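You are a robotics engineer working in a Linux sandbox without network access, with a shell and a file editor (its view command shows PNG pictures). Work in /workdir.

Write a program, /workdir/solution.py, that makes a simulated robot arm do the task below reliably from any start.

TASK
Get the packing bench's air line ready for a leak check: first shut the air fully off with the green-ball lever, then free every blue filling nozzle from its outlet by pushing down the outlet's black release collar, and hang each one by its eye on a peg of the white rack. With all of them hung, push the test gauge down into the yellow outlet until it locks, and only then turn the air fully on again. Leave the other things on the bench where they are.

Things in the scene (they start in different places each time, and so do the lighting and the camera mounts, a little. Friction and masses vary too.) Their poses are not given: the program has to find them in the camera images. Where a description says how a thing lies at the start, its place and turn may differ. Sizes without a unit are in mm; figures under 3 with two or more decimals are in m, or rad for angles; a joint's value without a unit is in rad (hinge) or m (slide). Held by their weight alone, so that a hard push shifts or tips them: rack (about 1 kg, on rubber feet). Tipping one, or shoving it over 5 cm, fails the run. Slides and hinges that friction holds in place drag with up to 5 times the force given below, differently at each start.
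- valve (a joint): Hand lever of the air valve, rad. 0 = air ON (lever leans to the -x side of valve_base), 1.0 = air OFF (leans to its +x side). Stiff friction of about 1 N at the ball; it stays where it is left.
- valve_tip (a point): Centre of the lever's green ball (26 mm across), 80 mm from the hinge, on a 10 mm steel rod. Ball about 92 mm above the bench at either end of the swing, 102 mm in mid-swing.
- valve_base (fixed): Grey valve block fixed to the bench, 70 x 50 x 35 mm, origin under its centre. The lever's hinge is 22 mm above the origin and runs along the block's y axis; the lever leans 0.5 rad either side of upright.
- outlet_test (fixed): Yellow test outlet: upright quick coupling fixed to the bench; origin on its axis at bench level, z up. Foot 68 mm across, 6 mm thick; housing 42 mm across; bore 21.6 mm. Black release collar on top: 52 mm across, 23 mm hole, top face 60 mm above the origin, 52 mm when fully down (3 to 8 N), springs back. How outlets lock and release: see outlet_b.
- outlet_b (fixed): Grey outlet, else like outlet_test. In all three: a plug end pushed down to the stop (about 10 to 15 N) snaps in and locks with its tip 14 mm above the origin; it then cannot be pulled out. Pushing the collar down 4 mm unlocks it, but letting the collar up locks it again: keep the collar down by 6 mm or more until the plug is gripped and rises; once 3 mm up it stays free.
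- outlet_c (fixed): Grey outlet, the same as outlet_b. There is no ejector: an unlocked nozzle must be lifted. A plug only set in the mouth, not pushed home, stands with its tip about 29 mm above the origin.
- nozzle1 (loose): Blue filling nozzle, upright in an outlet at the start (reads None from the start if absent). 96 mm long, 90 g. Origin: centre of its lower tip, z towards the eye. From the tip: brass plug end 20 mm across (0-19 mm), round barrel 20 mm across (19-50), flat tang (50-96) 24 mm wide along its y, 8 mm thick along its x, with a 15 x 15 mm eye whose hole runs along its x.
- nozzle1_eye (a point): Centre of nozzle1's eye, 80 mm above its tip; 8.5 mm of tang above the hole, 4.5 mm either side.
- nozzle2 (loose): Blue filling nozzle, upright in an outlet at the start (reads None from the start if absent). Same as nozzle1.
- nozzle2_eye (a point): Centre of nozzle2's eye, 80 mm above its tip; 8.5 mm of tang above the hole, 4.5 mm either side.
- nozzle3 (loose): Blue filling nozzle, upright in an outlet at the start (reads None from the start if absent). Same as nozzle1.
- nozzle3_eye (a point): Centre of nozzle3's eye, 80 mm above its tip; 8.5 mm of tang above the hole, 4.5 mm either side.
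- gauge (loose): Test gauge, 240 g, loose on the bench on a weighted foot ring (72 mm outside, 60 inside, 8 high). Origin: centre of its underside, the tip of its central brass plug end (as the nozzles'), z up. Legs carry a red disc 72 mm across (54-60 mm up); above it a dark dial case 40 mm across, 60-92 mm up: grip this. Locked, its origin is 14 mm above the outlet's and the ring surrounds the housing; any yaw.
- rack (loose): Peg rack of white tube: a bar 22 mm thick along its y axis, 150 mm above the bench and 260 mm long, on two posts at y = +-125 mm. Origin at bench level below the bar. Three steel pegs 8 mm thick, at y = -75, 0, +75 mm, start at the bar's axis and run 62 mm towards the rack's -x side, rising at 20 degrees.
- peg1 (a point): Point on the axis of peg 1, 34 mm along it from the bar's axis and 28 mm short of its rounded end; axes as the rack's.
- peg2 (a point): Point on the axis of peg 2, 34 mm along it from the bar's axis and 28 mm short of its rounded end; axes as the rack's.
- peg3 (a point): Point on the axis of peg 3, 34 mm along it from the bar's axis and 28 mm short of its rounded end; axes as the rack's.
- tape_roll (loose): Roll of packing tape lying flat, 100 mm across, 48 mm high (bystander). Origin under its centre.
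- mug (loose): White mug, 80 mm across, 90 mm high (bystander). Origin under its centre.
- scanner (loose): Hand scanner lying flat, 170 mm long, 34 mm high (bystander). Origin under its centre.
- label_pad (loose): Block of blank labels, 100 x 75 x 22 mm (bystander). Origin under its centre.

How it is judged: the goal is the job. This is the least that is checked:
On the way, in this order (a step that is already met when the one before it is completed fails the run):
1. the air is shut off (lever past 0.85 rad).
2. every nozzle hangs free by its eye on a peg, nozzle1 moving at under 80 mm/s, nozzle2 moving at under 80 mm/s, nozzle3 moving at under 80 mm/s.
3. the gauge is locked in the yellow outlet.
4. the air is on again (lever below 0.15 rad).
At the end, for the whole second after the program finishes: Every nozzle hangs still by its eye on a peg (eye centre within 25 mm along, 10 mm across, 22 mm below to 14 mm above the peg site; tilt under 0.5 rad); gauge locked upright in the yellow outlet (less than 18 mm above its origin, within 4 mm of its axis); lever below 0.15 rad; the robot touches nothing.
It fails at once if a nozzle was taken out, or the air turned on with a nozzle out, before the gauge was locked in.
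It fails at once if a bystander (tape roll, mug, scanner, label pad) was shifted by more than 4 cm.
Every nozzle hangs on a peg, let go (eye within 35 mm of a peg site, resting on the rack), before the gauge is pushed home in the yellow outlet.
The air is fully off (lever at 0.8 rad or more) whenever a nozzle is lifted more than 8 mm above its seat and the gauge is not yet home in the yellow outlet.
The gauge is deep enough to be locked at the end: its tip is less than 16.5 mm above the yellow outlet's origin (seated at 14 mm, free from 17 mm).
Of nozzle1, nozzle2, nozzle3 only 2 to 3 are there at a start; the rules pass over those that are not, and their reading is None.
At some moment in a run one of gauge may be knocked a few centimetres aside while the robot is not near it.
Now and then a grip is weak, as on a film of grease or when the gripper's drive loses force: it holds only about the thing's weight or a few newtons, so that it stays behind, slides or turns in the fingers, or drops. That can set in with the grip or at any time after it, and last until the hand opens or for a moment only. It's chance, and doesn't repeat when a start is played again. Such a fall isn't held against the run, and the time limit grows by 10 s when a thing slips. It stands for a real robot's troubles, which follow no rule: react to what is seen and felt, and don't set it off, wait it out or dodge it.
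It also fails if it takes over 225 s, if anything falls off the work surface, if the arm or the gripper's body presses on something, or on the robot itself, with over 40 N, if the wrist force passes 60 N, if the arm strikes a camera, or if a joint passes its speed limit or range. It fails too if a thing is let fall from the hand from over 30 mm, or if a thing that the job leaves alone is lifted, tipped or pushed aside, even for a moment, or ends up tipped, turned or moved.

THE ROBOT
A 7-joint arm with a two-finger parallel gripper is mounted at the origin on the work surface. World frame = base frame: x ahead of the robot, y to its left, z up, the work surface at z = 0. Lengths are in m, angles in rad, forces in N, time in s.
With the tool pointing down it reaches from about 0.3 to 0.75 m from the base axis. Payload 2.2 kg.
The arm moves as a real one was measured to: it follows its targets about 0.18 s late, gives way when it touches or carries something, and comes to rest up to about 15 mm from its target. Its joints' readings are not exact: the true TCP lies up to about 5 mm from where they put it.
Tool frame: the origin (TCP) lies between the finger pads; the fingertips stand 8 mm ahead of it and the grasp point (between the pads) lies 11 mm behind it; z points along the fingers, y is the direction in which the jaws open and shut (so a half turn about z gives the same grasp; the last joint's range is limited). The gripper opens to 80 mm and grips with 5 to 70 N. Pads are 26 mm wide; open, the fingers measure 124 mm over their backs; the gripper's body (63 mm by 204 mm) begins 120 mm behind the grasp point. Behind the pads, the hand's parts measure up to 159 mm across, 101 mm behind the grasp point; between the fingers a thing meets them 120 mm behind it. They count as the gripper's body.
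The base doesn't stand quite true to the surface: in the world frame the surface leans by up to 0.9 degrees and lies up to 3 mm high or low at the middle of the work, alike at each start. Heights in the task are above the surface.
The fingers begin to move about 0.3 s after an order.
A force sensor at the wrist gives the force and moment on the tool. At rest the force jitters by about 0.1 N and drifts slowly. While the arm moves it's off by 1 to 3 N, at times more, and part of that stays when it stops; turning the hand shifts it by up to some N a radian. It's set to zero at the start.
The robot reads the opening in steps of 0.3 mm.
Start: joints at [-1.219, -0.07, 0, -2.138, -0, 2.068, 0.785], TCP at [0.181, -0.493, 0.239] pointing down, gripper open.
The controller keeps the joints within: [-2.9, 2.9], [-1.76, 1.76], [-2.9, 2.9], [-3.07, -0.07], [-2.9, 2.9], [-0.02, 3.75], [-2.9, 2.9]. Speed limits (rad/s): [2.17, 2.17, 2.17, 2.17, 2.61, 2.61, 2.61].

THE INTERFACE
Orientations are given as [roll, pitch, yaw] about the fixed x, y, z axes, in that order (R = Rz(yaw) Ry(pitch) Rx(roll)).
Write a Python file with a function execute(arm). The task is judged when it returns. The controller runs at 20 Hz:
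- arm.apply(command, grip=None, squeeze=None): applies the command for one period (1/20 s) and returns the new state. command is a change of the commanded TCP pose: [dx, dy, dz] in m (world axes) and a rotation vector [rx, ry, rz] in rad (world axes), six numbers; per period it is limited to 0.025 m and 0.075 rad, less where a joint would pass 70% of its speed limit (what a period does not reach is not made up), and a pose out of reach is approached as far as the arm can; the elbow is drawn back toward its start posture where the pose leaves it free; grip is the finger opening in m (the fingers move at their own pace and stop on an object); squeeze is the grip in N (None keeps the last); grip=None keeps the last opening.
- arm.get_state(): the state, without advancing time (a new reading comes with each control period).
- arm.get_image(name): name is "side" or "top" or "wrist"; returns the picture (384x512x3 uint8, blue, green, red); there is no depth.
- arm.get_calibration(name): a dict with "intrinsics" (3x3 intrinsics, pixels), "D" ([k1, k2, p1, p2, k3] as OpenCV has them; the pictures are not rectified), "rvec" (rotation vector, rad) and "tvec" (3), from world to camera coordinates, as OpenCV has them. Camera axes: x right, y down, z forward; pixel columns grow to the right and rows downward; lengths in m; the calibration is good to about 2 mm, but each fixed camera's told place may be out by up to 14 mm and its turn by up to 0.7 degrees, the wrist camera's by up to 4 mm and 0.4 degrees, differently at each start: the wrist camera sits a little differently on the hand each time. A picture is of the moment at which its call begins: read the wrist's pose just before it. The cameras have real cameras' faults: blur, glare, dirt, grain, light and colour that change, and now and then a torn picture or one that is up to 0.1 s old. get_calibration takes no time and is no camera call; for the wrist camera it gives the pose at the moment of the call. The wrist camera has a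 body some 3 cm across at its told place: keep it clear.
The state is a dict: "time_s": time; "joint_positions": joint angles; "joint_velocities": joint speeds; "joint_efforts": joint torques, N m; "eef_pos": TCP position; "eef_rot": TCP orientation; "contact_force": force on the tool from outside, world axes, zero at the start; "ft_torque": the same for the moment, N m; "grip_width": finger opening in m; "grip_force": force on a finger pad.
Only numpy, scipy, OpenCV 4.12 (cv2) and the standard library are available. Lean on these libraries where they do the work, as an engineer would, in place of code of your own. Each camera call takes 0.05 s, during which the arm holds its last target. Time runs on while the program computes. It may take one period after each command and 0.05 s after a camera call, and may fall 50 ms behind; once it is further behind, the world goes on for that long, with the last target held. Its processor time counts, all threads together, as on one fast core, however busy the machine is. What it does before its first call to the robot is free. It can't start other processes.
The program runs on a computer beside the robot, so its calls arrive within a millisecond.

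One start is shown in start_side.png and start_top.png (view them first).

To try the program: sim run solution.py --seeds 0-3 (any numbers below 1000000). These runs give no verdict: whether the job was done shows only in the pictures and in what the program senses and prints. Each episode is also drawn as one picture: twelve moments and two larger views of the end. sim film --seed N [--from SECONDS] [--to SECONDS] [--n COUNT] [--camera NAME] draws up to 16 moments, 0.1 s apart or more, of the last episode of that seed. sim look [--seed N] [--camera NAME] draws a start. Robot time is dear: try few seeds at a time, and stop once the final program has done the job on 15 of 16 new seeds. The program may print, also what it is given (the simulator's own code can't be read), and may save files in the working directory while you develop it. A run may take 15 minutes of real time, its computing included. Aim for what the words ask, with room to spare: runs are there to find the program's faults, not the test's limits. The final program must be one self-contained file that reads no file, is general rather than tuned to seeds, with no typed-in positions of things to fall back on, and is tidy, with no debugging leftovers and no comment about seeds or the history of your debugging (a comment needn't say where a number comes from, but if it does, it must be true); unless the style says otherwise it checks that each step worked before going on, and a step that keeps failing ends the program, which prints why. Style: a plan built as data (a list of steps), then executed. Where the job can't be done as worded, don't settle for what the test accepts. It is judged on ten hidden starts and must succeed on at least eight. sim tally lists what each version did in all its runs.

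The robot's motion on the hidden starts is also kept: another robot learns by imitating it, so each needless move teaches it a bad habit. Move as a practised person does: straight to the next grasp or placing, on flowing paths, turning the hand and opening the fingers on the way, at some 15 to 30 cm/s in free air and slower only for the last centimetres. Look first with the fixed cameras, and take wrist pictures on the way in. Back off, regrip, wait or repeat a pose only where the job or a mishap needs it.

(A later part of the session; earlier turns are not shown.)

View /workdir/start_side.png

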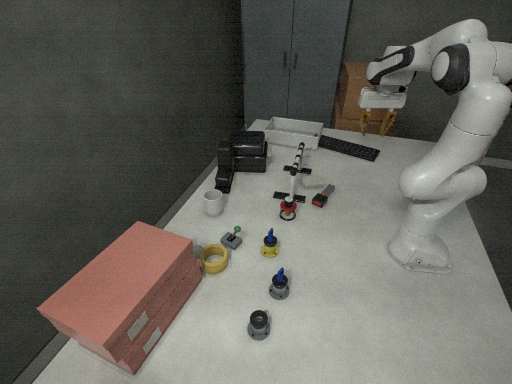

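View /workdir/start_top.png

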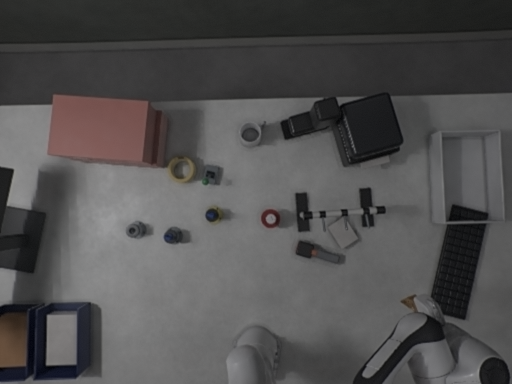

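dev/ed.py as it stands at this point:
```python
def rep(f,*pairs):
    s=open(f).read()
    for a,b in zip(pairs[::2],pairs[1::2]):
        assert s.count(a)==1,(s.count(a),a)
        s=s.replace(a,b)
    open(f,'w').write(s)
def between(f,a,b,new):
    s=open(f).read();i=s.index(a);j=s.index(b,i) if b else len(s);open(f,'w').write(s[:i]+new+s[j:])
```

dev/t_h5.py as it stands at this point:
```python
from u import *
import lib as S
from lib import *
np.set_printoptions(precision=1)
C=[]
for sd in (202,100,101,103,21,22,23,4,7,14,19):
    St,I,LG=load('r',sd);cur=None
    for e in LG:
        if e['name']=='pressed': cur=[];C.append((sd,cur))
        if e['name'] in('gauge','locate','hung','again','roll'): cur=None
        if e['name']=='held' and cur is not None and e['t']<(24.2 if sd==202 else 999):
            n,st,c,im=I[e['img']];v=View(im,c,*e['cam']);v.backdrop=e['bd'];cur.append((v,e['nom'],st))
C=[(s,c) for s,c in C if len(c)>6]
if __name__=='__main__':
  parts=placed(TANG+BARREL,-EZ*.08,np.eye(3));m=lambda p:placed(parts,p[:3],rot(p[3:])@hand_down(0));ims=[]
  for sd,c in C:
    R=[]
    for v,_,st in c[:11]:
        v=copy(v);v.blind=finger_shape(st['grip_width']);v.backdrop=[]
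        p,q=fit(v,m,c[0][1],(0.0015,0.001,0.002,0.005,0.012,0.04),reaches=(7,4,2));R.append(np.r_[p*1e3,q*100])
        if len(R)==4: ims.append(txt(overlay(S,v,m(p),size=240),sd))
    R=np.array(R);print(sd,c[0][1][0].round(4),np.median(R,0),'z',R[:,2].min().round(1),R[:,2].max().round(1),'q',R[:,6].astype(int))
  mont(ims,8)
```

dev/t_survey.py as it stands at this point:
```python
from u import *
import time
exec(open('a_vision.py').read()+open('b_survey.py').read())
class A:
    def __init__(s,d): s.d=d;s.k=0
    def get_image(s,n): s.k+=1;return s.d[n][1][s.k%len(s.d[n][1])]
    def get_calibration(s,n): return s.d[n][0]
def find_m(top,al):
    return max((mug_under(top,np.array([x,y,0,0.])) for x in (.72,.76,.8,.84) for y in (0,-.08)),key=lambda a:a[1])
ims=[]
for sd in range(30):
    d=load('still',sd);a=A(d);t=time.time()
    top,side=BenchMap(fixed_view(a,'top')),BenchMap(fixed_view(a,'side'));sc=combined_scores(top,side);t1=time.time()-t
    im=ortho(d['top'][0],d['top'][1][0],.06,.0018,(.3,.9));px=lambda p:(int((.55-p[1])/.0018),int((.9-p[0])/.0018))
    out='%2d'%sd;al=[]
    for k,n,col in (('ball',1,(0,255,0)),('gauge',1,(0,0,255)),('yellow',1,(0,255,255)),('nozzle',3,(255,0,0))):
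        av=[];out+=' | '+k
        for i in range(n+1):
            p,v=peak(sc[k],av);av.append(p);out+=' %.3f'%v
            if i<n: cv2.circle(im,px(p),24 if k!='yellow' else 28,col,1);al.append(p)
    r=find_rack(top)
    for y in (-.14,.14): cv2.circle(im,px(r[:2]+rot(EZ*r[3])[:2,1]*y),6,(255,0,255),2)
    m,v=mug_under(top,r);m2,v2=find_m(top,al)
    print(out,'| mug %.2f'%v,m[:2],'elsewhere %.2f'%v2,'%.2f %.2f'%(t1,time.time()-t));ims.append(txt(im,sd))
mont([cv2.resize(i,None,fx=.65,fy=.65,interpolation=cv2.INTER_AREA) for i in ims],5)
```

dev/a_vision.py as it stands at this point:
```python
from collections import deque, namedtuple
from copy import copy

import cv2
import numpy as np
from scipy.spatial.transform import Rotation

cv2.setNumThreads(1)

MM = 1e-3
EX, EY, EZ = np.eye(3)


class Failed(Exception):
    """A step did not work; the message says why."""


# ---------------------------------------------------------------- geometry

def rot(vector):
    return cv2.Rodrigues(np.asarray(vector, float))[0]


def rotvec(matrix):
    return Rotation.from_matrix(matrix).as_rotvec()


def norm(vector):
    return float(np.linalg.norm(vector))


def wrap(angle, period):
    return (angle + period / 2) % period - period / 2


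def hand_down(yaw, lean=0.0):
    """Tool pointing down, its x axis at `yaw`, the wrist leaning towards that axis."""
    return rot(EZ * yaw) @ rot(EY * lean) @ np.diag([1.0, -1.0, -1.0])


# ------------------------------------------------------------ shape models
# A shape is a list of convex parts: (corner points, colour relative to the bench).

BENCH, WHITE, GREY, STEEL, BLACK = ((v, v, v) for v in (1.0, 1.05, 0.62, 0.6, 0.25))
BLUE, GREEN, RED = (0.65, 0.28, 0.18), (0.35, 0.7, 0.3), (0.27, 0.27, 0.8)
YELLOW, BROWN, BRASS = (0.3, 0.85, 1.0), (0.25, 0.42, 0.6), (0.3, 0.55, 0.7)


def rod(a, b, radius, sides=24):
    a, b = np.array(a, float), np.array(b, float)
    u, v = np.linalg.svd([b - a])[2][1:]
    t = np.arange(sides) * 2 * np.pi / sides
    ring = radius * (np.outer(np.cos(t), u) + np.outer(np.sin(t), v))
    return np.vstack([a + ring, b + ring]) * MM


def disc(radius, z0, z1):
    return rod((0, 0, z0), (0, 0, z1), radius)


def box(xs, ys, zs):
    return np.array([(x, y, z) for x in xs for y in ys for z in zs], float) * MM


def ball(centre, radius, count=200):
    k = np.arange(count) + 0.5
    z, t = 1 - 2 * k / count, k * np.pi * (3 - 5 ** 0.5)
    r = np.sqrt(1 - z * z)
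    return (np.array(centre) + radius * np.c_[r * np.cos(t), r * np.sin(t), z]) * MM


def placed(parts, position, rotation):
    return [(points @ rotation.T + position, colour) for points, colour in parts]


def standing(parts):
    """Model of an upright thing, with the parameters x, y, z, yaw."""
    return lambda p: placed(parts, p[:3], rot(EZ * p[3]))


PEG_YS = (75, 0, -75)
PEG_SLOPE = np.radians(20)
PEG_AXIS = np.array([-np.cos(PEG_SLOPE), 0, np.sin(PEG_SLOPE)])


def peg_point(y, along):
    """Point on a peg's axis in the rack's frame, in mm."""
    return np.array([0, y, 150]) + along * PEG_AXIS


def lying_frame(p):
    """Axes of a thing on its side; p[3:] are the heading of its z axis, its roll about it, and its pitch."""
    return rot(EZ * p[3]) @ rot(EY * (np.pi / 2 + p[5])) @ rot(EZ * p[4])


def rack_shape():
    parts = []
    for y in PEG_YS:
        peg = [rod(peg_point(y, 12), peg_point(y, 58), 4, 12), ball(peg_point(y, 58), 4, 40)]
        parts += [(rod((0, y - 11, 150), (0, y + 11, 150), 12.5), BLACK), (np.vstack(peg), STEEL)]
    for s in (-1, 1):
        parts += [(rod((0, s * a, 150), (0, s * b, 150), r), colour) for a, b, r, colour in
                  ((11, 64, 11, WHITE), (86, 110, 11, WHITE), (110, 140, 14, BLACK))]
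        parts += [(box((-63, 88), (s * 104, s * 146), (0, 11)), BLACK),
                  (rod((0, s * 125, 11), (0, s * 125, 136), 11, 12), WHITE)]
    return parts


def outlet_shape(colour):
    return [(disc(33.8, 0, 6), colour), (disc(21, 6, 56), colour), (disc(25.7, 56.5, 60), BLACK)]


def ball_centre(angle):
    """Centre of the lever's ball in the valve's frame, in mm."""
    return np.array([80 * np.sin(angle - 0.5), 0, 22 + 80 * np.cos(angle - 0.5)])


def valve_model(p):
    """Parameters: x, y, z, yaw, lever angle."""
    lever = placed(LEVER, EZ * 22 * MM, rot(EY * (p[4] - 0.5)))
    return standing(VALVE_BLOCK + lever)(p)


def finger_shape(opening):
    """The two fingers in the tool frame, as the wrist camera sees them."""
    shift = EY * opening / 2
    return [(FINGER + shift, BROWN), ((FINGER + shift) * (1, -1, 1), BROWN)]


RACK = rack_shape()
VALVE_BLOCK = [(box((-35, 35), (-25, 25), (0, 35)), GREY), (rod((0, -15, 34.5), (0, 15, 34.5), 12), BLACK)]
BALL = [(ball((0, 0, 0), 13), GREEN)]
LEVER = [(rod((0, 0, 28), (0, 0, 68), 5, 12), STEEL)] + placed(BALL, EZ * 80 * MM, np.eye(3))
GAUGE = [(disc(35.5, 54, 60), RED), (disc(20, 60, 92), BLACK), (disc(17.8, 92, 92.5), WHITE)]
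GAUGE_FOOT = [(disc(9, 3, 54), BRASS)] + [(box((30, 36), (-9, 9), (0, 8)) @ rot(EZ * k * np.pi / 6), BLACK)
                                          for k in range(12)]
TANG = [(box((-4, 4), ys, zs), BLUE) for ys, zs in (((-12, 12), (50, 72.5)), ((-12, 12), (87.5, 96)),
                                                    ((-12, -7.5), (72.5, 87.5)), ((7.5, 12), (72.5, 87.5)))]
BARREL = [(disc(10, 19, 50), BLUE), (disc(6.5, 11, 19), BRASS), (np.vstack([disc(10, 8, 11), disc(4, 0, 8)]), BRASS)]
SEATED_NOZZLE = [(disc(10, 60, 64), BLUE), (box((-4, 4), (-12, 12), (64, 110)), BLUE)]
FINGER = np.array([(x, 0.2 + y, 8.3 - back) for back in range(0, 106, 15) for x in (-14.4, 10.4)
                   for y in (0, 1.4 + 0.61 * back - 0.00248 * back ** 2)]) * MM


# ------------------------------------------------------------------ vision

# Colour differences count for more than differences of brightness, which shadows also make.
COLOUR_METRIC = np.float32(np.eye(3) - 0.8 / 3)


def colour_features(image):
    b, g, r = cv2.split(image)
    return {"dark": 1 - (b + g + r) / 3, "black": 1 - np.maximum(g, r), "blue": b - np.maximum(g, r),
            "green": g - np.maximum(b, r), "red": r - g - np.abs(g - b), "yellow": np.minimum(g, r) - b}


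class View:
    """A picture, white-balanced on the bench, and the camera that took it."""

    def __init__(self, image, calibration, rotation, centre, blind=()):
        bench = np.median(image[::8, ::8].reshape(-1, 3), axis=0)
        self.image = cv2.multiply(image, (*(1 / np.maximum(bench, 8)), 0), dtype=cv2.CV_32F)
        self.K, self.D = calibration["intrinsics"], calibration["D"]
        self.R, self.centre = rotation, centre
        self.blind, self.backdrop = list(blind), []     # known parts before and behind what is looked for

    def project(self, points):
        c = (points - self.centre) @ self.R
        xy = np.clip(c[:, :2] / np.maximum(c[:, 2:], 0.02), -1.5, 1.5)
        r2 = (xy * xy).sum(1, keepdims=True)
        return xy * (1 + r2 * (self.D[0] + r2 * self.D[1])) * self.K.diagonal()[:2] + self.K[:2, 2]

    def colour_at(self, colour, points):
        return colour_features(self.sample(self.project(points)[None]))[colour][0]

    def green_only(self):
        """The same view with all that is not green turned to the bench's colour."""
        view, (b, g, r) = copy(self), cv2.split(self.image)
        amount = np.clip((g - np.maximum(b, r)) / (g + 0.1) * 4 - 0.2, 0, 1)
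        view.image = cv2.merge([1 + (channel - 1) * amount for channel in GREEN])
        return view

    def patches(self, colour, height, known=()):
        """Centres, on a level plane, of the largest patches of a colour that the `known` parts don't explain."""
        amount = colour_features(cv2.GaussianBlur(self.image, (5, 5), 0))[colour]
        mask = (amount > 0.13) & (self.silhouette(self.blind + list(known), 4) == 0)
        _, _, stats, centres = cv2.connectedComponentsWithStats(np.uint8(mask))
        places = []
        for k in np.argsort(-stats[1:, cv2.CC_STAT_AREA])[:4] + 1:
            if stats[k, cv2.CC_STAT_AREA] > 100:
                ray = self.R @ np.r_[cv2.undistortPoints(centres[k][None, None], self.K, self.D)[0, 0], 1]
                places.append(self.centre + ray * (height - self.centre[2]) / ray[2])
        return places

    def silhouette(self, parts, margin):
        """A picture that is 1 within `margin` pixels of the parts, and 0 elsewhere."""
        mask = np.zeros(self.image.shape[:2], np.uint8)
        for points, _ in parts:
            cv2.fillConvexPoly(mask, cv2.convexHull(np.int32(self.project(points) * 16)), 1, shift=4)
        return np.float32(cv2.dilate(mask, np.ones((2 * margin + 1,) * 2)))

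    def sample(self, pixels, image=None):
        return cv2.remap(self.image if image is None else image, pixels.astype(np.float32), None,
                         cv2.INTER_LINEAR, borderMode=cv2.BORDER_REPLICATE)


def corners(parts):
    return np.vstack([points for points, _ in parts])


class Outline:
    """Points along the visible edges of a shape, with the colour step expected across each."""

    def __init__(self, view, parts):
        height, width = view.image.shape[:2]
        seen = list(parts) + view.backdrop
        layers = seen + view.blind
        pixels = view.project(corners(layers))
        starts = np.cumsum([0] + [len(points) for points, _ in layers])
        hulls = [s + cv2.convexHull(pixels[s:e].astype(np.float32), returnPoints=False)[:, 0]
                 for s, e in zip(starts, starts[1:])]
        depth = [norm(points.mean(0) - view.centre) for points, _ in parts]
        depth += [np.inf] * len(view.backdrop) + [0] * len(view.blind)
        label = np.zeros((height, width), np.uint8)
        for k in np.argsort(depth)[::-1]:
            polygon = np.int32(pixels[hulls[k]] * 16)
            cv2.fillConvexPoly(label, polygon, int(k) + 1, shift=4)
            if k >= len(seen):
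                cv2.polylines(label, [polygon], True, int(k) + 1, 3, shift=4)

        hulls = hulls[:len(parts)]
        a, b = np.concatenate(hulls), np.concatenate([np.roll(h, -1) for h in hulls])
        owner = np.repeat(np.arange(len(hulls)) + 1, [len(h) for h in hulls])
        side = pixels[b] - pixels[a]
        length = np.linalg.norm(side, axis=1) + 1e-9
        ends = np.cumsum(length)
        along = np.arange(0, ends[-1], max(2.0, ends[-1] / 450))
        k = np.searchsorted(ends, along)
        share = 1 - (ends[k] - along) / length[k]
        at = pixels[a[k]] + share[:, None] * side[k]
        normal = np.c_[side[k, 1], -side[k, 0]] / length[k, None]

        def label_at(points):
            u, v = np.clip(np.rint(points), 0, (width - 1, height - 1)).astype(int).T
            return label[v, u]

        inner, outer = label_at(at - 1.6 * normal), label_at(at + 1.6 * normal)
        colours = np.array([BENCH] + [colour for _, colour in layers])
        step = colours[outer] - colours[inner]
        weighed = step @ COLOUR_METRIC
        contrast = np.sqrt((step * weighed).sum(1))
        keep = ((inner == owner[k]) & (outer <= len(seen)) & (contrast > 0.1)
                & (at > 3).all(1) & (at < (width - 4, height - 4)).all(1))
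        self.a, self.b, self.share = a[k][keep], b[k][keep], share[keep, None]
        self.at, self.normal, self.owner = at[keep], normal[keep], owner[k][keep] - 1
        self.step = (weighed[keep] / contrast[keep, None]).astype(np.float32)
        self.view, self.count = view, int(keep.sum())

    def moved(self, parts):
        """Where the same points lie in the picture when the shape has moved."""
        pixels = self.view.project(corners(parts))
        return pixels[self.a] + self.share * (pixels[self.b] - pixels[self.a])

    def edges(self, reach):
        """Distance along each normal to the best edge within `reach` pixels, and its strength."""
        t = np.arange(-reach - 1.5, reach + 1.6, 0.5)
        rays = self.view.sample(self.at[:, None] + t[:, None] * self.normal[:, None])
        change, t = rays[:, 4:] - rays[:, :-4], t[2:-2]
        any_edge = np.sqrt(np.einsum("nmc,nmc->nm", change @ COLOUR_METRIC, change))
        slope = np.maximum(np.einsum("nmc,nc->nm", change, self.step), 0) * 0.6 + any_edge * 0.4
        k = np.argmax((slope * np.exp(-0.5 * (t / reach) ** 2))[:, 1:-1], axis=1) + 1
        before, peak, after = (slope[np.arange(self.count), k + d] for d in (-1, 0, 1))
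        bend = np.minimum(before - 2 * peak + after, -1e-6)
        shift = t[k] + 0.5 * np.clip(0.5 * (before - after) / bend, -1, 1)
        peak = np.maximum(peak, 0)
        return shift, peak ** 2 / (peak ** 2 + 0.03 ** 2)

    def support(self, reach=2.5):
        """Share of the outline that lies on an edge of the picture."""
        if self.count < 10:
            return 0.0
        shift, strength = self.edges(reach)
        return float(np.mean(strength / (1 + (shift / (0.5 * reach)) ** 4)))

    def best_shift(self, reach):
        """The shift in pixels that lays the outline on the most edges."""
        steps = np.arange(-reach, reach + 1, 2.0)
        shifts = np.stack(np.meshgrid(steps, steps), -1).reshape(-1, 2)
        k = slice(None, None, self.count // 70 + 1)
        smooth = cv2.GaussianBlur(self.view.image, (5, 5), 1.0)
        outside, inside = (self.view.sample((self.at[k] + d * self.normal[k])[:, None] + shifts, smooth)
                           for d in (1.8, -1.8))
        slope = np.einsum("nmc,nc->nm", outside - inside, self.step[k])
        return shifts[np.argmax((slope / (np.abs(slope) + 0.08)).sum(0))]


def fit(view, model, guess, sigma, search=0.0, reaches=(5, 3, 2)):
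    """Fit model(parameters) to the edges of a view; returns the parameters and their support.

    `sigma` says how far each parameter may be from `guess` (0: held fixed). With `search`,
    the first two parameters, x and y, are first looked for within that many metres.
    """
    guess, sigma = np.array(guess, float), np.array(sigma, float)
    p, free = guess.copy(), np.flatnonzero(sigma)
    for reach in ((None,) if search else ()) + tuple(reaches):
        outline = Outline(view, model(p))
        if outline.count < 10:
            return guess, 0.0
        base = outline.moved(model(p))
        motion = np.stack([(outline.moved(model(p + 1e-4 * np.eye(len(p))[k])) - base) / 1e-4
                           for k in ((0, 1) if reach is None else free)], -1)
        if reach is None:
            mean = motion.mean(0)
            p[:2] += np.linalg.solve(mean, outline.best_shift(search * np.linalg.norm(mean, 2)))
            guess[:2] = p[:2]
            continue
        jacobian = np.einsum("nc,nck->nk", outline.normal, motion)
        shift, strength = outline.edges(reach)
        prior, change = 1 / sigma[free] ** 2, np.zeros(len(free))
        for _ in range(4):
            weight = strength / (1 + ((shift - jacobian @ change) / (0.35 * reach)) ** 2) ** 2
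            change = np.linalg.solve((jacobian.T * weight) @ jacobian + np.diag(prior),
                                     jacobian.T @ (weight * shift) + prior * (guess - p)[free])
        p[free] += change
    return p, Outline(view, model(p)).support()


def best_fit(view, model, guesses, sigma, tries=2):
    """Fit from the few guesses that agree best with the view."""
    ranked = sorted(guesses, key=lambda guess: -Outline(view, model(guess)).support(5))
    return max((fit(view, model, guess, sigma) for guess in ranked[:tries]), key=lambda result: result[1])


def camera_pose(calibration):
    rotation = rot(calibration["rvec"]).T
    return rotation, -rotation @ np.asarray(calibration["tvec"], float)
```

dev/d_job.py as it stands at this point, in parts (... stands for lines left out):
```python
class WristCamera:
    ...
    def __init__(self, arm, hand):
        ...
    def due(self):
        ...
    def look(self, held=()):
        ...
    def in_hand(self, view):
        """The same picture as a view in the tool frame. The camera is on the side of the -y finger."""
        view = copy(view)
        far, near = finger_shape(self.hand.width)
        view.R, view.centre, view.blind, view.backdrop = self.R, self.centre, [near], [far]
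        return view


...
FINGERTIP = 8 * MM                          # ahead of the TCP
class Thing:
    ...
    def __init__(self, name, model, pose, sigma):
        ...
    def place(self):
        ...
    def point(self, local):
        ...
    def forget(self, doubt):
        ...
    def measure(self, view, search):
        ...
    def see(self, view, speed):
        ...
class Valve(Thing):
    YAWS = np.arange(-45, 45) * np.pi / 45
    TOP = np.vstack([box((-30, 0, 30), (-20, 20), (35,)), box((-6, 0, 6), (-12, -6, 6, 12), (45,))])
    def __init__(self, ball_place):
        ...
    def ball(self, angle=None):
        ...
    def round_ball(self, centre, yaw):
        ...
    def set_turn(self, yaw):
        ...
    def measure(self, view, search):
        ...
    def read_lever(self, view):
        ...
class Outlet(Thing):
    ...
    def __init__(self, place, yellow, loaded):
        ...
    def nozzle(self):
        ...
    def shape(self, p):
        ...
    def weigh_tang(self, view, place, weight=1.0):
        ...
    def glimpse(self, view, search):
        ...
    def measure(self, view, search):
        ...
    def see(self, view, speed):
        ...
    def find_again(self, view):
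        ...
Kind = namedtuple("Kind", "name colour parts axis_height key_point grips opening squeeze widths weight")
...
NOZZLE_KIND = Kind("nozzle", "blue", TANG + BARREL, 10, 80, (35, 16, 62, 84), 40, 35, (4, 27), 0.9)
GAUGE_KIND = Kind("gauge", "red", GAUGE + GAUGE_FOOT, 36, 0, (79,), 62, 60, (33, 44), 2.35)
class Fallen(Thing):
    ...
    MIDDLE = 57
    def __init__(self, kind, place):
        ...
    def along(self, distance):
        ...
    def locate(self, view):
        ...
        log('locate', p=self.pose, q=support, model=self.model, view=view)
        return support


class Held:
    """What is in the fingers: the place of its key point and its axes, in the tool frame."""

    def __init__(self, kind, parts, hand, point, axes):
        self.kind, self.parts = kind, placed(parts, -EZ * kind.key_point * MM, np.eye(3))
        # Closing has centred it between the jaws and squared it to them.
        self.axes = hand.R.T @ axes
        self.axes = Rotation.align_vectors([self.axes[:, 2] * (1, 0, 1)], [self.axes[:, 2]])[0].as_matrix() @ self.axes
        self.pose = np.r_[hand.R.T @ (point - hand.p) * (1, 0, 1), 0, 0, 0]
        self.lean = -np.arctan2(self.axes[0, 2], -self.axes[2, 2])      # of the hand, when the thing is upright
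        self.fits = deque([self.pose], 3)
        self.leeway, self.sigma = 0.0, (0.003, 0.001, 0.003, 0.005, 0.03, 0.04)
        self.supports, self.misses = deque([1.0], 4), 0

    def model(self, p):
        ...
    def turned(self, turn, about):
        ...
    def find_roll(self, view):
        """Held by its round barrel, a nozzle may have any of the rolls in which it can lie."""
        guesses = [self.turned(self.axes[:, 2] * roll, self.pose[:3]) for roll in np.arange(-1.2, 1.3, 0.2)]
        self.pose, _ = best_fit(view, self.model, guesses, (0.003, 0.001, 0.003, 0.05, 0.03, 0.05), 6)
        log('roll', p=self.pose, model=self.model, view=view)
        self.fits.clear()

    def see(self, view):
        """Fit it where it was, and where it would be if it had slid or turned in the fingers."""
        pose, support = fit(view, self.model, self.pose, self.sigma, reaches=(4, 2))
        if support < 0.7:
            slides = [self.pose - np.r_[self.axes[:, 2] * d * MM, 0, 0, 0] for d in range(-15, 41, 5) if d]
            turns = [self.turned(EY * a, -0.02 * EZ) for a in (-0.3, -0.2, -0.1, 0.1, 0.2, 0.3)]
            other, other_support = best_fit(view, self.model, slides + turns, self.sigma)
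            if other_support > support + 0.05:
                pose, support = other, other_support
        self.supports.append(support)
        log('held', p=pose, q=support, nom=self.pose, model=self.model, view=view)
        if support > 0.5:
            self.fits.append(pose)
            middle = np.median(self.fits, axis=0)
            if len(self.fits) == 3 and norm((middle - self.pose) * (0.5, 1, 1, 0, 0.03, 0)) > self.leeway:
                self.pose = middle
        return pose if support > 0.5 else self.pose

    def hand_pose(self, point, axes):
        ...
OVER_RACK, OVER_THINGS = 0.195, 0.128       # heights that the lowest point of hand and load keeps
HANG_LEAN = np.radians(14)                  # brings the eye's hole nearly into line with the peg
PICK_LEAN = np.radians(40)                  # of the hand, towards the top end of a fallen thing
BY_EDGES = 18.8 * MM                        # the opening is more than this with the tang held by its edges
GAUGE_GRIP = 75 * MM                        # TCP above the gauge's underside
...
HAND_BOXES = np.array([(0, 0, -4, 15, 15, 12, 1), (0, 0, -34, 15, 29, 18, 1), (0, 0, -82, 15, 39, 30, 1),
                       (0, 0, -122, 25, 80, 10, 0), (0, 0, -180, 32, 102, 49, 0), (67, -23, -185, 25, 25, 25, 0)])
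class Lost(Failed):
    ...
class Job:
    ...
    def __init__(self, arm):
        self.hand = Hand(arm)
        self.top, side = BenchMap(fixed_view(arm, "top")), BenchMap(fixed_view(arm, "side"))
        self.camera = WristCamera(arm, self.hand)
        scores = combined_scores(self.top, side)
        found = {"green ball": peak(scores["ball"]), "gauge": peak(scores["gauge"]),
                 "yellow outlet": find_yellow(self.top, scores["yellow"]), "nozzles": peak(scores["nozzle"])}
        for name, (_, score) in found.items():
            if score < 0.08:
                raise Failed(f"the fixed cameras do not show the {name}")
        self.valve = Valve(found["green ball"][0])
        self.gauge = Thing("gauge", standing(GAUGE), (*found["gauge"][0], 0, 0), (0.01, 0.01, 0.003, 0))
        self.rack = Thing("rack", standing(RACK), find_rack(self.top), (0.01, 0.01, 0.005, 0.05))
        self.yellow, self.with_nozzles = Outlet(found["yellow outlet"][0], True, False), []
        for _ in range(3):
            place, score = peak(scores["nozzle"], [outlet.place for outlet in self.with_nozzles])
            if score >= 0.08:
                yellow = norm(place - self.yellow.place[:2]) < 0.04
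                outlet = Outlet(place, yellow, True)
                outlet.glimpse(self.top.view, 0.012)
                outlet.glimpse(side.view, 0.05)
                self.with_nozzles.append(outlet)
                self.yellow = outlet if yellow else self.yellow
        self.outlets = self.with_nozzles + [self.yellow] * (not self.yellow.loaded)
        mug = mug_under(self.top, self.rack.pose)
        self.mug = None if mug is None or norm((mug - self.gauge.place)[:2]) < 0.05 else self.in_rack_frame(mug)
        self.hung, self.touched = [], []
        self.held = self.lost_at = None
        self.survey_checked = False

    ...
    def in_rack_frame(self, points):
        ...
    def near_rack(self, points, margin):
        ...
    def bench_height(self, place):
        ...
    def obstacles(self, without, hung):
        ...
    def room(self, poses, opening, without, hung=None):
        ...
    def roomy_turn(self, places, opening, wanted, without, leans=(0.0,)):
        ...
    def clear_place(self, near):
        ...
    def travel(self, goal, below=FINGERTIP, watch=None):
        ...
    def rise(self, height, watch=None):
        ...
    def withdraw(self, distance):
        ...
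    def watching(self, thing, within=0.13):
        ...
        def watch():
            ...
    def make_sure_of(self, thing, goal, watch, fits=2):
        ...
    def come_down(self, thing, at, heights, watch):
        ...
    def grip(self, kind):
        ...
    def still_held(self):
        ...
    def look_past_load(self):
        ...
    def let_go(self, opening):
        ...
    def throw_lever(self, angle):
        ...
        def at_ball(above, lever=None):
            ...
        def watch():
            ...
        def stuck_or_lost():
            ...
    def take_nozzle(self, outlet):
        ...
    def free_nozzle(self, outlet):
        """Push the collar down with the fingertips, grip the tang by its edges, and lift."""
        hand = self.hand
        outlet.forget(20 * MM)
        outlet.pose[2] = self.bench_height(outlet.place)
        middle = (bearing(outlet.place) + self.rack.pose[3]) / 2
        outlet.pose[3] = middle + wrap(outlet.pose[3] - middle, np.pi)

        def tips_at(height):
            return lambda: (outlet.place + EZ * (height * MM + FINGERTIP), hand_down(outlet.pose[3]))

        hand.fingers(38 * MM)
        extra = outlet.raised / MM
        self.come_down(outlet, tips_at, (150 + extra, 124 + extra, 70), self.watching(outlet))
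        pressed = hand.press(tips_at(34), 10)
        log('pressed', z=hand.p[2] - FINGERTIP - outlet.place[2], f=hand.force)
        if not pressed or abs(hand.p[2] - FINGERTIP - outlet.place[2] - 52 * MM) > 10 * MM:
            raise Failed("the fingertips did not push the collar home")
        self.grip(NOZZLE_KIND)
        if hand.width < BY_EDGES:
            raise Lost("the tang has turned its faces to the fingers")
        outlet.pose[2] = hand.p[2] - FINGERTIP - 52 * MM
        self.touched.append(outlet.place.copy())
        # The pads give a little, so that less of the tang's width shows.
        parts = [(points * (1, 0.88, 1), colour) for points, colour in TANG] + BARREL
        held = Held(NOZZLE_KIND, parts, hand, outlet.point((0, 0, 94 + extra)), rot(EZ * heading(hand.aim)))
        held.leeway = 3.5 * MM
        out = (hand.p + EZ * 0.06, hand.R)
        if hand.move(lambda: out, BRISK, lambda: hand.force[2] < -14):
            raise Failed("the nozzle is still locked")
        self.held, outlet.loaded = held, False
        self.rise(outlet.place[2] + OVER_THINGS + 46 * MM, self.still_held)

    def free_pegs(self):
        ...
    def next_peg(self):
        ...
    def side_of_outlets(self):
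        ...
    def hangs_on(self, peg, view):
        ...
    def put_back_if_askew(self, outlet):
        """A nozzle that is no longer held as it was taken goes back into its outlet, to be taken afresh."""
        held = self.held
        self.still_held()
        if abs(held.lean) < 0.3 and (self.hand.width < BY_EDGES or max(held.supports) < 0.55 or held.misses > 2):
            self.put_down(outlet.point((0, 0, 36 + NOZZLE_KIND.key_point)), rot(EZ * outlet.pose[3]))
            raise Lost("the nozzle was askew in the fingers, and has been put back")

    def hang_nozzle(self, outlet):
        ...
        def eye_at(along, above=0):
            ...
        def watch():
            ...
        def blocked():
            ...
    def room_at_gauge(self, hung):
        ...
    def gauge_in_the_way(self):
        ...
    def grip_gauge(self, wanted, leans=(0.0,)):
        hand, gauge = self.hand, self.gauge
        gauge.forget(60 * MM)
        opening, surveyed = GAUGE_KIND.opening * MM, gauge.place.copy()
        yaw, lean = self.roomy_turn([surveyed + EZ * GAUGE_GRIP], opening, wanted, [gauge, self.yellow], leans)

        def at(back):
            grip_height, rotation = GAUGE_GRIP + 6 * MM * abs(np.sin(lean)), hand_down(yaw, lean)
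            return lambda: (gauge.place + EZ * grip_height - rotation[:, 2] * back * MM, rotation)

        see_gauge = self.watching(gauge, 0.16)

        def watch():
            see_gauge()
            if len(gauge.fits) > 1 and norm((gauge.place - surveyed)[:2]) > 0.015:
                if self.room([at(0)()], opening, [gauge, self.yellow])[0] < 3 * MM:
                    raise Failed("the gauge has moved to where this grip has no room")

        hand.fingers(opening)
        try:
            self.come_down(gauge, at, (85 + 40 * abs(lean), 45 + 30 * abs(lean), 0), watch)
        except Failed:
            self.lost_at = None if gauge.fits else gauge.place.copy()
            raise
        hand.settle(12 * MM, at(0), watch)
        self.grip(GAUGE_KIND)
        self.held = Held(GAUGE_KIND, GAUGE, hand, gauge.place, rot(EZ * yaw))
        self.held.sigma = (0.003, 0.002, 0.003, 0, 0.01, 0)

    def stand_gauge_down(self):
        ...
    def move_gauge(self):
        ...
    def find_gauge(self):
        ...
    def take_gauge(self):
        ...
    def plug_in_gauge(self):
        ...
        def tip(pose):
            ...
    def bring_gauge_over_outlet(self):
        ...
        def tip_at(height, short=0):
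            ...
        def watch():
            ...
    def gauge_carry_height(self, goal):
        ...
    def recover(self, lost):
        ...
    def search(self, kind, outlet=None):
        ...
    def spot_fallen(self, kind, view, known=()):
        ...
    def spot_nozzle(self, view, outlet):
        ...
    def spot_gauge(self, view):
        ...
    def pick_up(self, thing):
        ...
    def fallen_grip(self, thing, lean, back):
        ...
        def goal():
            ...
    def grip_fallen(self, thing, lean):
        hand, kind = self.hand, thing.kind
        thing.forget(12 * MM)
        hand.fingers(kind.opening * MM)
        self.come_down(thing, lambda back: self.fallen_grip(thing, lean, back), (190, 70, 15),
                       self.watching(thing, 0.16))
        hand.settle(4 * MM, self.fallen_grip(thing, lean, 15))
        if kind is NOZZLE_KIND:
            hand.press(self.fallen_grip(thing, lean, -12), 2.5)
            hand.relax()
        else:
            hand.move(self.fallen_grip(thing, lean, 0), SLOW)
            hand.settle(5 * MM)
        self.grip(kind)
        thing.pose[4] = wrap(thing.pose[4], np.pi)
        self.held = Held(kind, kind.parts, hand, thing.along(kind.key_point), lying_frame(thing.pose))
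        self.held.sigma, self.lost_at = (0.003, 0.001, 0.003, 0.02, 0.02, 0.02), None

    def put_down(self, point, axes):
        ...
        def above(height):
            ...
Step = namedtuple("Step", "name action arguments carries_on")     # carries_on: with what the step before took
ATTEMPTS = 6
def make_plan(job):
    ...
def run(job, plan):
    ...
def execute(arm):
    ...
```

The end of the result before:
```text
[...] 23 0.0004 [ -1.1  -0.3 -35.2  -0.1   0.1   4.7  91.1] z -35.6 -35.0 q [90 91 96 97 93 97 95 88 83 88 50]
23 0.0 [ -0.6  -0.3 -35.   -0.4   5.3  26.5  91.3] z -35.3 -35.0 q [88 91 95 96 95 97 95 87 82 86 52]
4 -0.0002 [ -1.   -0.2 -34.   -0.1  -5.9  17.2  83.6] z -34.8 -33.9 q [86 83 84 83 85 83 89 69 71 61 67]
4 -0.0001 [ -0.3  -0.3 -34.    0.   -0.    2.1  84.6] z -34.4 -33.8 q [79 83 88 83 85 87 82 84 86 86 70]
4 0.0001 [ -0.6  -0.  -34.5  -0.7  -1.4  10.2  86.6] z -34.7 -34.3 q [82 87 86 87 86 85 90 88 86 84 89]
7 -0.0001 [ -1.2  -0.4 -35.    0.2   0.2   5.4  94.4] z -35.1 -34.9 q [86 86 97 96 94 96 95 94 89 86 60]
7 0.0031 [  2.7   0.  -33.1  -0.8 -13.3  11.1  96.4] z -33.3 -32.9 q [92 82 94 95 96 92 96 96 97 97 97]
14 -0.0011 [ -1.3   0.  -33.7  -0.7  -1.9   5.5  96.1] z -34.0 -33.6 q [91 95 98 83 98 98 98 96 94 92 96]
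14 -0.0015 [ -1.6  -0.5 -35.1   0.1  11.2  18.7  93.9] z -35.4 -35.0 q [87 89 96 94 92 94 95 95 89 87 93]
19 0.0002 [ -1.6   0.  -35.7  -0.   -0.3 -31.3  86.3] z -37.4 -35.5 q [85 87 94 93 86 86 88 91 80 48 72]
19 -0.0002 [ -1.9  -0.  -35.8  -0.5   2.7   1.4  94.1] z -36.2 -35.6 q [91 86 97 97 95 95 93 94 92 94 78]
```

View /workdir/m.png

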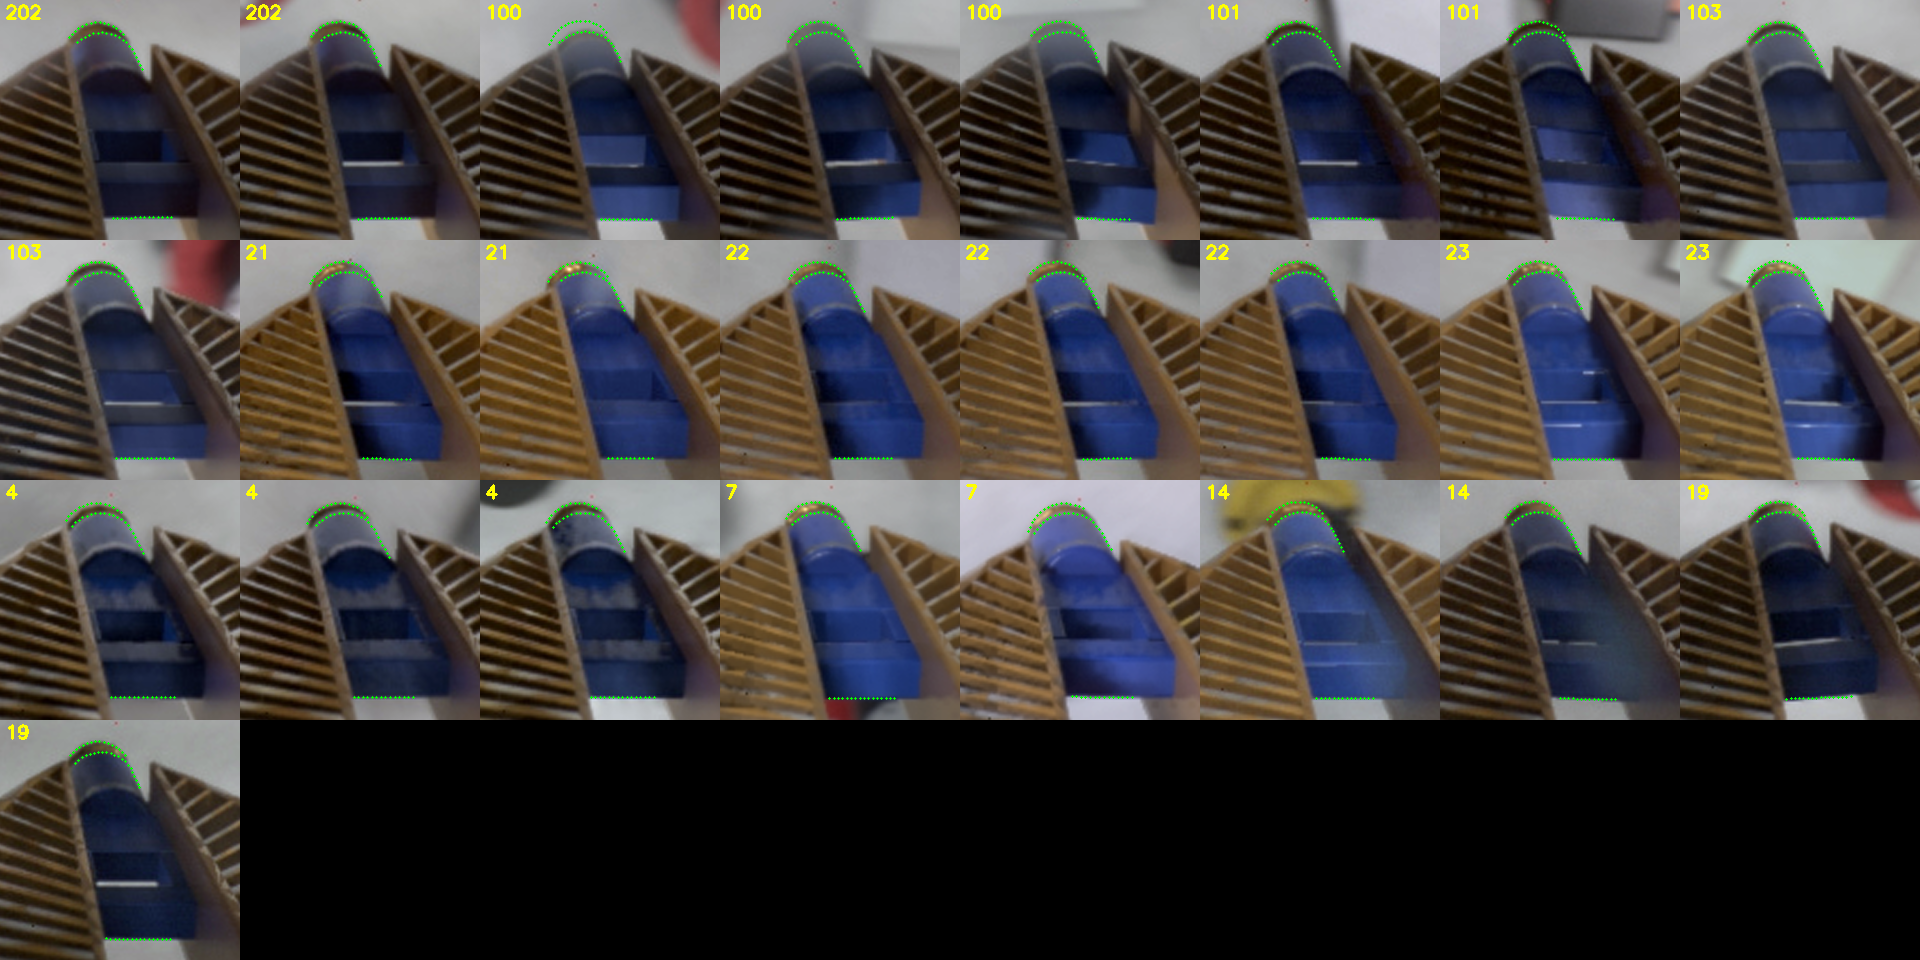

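```bash
cd /workdir/dev; python3 - <<'E'
from ed import *
f='d_job.py'
rep('a_vision.py','''    def support(self, reach=2.5):
        """Share of the outline that lies on an edge of the picture."""
        if self.count < 10:
            return 0.0
        shift, strength = self.edges(reach)
        return float(np.mean(strength / (1 + (shift / (0.5 * reach)) ** 4)))
''','''    def support(self, reach=2.5, split=0):
        """Share of the outline that lies on an edge of the picture.

        With `split`, the lesser of the shares of the parts before that index and of the rest.
        """
        if self.count < 16:
            return 0.0
        shift, strength = self.edges(reach)
        on_edge = strength / (1 + (shift / (0.5 * reach)) ** 4)
        return float(min(on_edge[group].mean() for group in (self.owner < split, self.owner >= split)
                         if group.sum() >= 8))
''')
rep(f,'''        """The same picture as a view in the tool frame. The camera is on the side of the -y finger."""
        view = copy(view)
        far, near = finger_shape(self.hand.width)
        view.R, view.centre, view.blind, view.backdrop = self.R, self.centre, [near], [far]
''','''        """The same picture as a view in the tool frame."""
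        view = copy(view)
        view.R, view.centre, view.blind = self.R, self.centre, finger_shape(self.hand.width)
''','''        # The pads give a little, so that less of the tang's width shows.
        parts = [(points * (1, 0.88, 1), colour) for points, colour in TANG] + BARREL
        held = Held(NOZZLE_KIND, parts, hand, outlet.point((0, 0, 94 + extra)), rot(EZ * heading(hand.aim)))
        held.leeway = 3.5 * MM
''','''        held = Held(NOZZLE_KIND, hand, outlet.point((0, 0, 94 + extra)), rot(EZ * heading(hand.aim)))
        held.leeway, held.sigma = 4.5 * MM, (0.0015, 0.001, 0.002, 0.005, 0.012, 0.04)
''','Held(GAUGE_KIND, GAUGE, hand,','Held(GAUGE_KIND, hand,','Held(kind, kind.parts, hand,','Held(kind, hand,',
'''        self.held.sigma, self.lost_at = (0.003, 0.001, 0.003, 0.02, 0.02, 0.02), None''','''        self.lost_at = None''',
'''    def __init__(self, kind, parts, hand, point, axes):
        self.kind, self.parts = kind, placed(parts, -EZ * kind.key_point * MM, np.eye(3))
''','''    def __init__(self, kind, hand, point, axes):
        self.kind, self.parts = kind, placed(kind.parts, -EZ * kind.key_point * MM, np.eye(3))
        self.split = len(TANG) if kind is NOZZLE_KIND else 0
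''','self.leeway, self.sigma = 0.0, (0.003, 0.001, 0.003, 0.005, 0.03, 0.04)','self.leeway, self.sigma = 0.0, (0.003, 0.001, 0.003, 0.02, 0.02, 0.02)',
'''        self.held.sigma = (0.003, 0.002, 0.003, 0, 0.01, 0)''','''        self.held.parts, self.held.sigma = GAUGE, (0.003, 0.002, 0.003, 0, 0.01, 0)     # its foot is out of sight''')
between(f,'''    def see(self, view):
        """Fit it where''','''        self.supports.append''','''    def fit_from(self, view, guess):
        pose = fit(view, self.model, guess, self.sigma, reaches=(6, 4, 2))[0]
        return pose, Outline(view, self.model(pose)).support(split=self.split)

    def see(self, view):
        """Fit it where it was; failing that, where it would be if it had slid or turned in the fingers."""
        pose, support = self.fit_from(view, self.pose)
        if support < 0.5:
            guesses = [self.pose - np.r_[self.axes[:, 2] * d * MM, 0, 0, 0] for d in range(-16, 37, 4) if d]
            guesses += [self.turned(EY * a, -0.02 * EZ) for a in (-0.21, -0.14, -0.07, 0.07, 0.14, 0.21)]
            guess = max(guesses, key=lambda p: Outline(view, self.model(p)).support(6, self.split))
            other, other_support = self.fit_from(view, guess)
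            if other_support > 0.65:
                pose, support = other, other_support
''')
rep(f,'max(held.supports) < 0.55','max(held.supports) < 0.45',"deque([1.0], 4)","deque([1.0], 5)")
E
cat a_vision.py b_survey.py c_motion.py d_job.py > lib.py; cat > t_h6.py <<'E'
from t_h5 import *
S.log=lambda *a,**k:None
St,I,LG=load('r',20);c=[]
for e in LG:
    if e['name']=='held' and 26<e['t']<29: n,st,cc,im=I[e['img']];c.append((View(im,cc,*e['cam']),e['nom'],st))
C.append(('slid',c))
class h: p=np.zeros(3);R=hand_down(0)
for sd,c in C:
    o=''
    for dz,tilt in ((0,0),(-7,0),(-14,0),(-24,0),(15,0),(0,.15)):
        H=Held(NOZZLE_KIND,h,h.R@(c[0][1][:3]+EZ*dz*MM),np.eye(3));H.leeway,H.sigma=4.5*MM,(0.0015,0.001,0.002,0.005,0.012,0.04)
        if tilt: H.pose=H.turned(EY*tilt,-.02*EZ);H.fits[0]=H.pose
        for v,_,st in c[:9]:
            v=copy(v);v.blind=finger_shape(st['grip_width']);v.backdrop=[];H.see(v)
        o+=' | %5.1f %5.2f q%.2f'%(H.pose[2]*1e3,H.pose[4],max(H.supports))
    print(sd,o)
E
python3 t_h6.py
```

```text
202  | -34.0  0.00 q0.93 | -32.5 -0.01 q0.92 | -34.2 -0.02 q0.92 | -33.2 -0.02 q0.92 | -33.6 -0.02 q0.92 | -32.7 -0.01 q0.92
202  | -34.0  0.00 q0.90 | -41.0  0.00 q0.90 | -36.5 -0.00 q0.90 | -37.4 -0.00 q0.92 | -35.9  0.00 q0.82 | -33.8  0.15 q0.35
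100  | -34.0  0.00 q0.80 | -41.0  0.00 q0.80 | -38.5 -0.02 q0.83 | -37.5 -0.01 q0.82 | -19.0  0.00 q0.21 | -33.9  0.15 q0.19
100  | -34.0  0.00 q0.82 | -41.0  0.00 q0.81 | -36.3  0.00 q0.82 | -37.2 -0.00 q0.82 | -35.6  0.00 q0.82 | -33.9  0.15 q0.82
100  | -34.0  0.00 q0.85 | -41.0  0.00 q0.83 | -39.1 -0.01 q0.85 | -38.1 -0.00 q0.86 | -19.0  0.00 q0.28 | -33.8  0.15 q0.20
101  | -34.0  0.00 q0.80 | -41.0  0.00 q0.86 | -36.5 -0.00 q0.88 | -37.4 -0.01 q0.85 | -35.2 -0.01 q0.79 | -33.9  0.15 q0.40
101  | -34.0  0.00 q0.83 | -41.0  0.00 q0.84 | -36.6  0.00 q0.85 | -37.6 -0.00 q0.86 | -19.0  0.00 q0.80 | -33.9  0.15 q0.33
103  | -34.0  0.00 q0.79 | -41.0  0.00 q0.82 | -35.7 -0.00 q0.79 | -34.6 -0.00 q0.79 | -35.0 -0.00 q0.78 | -33.9  0.15 q0.68
103  | -34.0  0.00 q0.69 | -41.0  0.00 q0.68 | -35.7 -0.00 q0.68 | -34.7  0.00 q0.70 | -19.0  0.00 q0.67 | -33.8  0.00 q0.69
21  | -34.0  0.00 q0.94 | -41.0  0.00 q0.94 | -39.9  0.00 q0.94 | -38.8  0.01 q0.94 | -19.0  0.00 q0.60 | -34.0  0.15 q0.89
21  | -34.0  0.00 q0.93 | -30.7  0.01 q0.93 | -32.2  0.01 q0.93 | -31.2  0.01 q0.93 | -31.7  0.01 q0.94 | -33.4  0.15 q0.27
22  | -34.0  0.00 q0.97 | -41.0  0.00 q0.97 | -36.6  0.00 q0.97 | -37.6 -0.00 q0.97 | -35.9  0.00 q0.97 | -33.9  0.15 q0.97
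22  | -34.0  0.00 q0.96 | -41.0  0.00 q0.97 | -39.3 -0.00 q0.97 | -38.2  0.00 q0.97 | -19.0  0.00 q0.76 | -33.8  0.15 q0.32
22  | -34.0  0.00 q0.95 | -41.0  0.00 q0.97 | -39.9 -0.00 q0.95 | -41.0 -0.01 q0.96 | -19.0  0.00 q0.83 | -33.9  0.15 q0.24
23  | -34.0  0.00 q0.97 | -41.0  0.00 q0.95 | -36.6 -0.00 q0.97 | -37.3 -0.01 q0.96 | -19.0  0.00 q0.83 | -33.9  0.15 q0.27
23  | -34.0  0.00 q0.96 | -41.0  0.00 q0.97 | -36.2  0.00 q0.96 | -37.3 -0.00 q0.98 | -35.5  0.00 q0.97 | -33.9  0.15 q0.97
4  | -34.0  0.00 q0.81 | -41.0  0.00 q0.82 | -35.4 -0.01 q0.88 | -34.2 -0.00 q0.88 | -34.6 -0.01 q0.87 | -33.7 -0.00 q0.89
4  | -34.0  0.00 q0.83 | -41.0  0.00 q0.90 | -35.5  0.00 q0.85 | -34.4  0.01 q0.85 | -34.8  0.00 q0.85 | -33.4  0.00 q0.82
4  | -34.0  0.00 q0.86 | -41.0  0.00 q0.85 | -35.8 -0.00 q0.86 | -34.7  0.00 q0.87 | -19.0  0.00 q0.88 | -33.9  0.15 q0.88
7  | -34.0  0.00 q0.95 | -41.0  0.00 q0.97 | -36.1 -0.00 q0.96 | -57.5 -0.20 q0.87 | -35.4 -0.00 q0.95 | -33.8  0.15 q0.96
7  | -34.0  0.00 q0.97 | -32.7 -0.01 q0.97 | -32.3 -0.01 q0.98 | -33.3 -0.01 q0.97 | -33.7 -0.02 q0.97 | -32.7 -0.01 q0.97
14  | -34.0  0.00 q0.99 | -33.5  0.00 q0.98 | -33.0  0.00 q0.99 | -34.0 -0.00 q0.99 | -19.0  0.00 q0.95 | -33.4  0.00 q0.99
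14  | -34.0  0.00 q0.95 | -41.0  0.00 q0.96 | -36.5  0.01 q0.96 | -35.4  0.01 q0.96 | -35.5  0.01 q0.96 | -33.6  0.15 q0.96
19  | -34.0  0.00 q0.89 | -41.0  0.00 q0.88 | -39.1 -0.01 q0.94 | -38.0 -0.00 q0.93 | -19.0  0.00 q0.66 | -33.9  0.15 q0.33
19  | -34.0  0.00 q0.94 | -41.0  0.00 q0.95 | -39.3 -0.00 q0.96 | -38.3 -0.00 q0.95 | -19.0  0.00 q0.90 | -33.8  0.15 q0.30
slid  | -49.0  0.00 q0.72 | -56.0  0.00 q0.72 | -63.0  0.00 q0.72 | -73.0  0.00 q0.08 | -34.0  0.00 q0.71 | -48.6  0.15 q0.24
```

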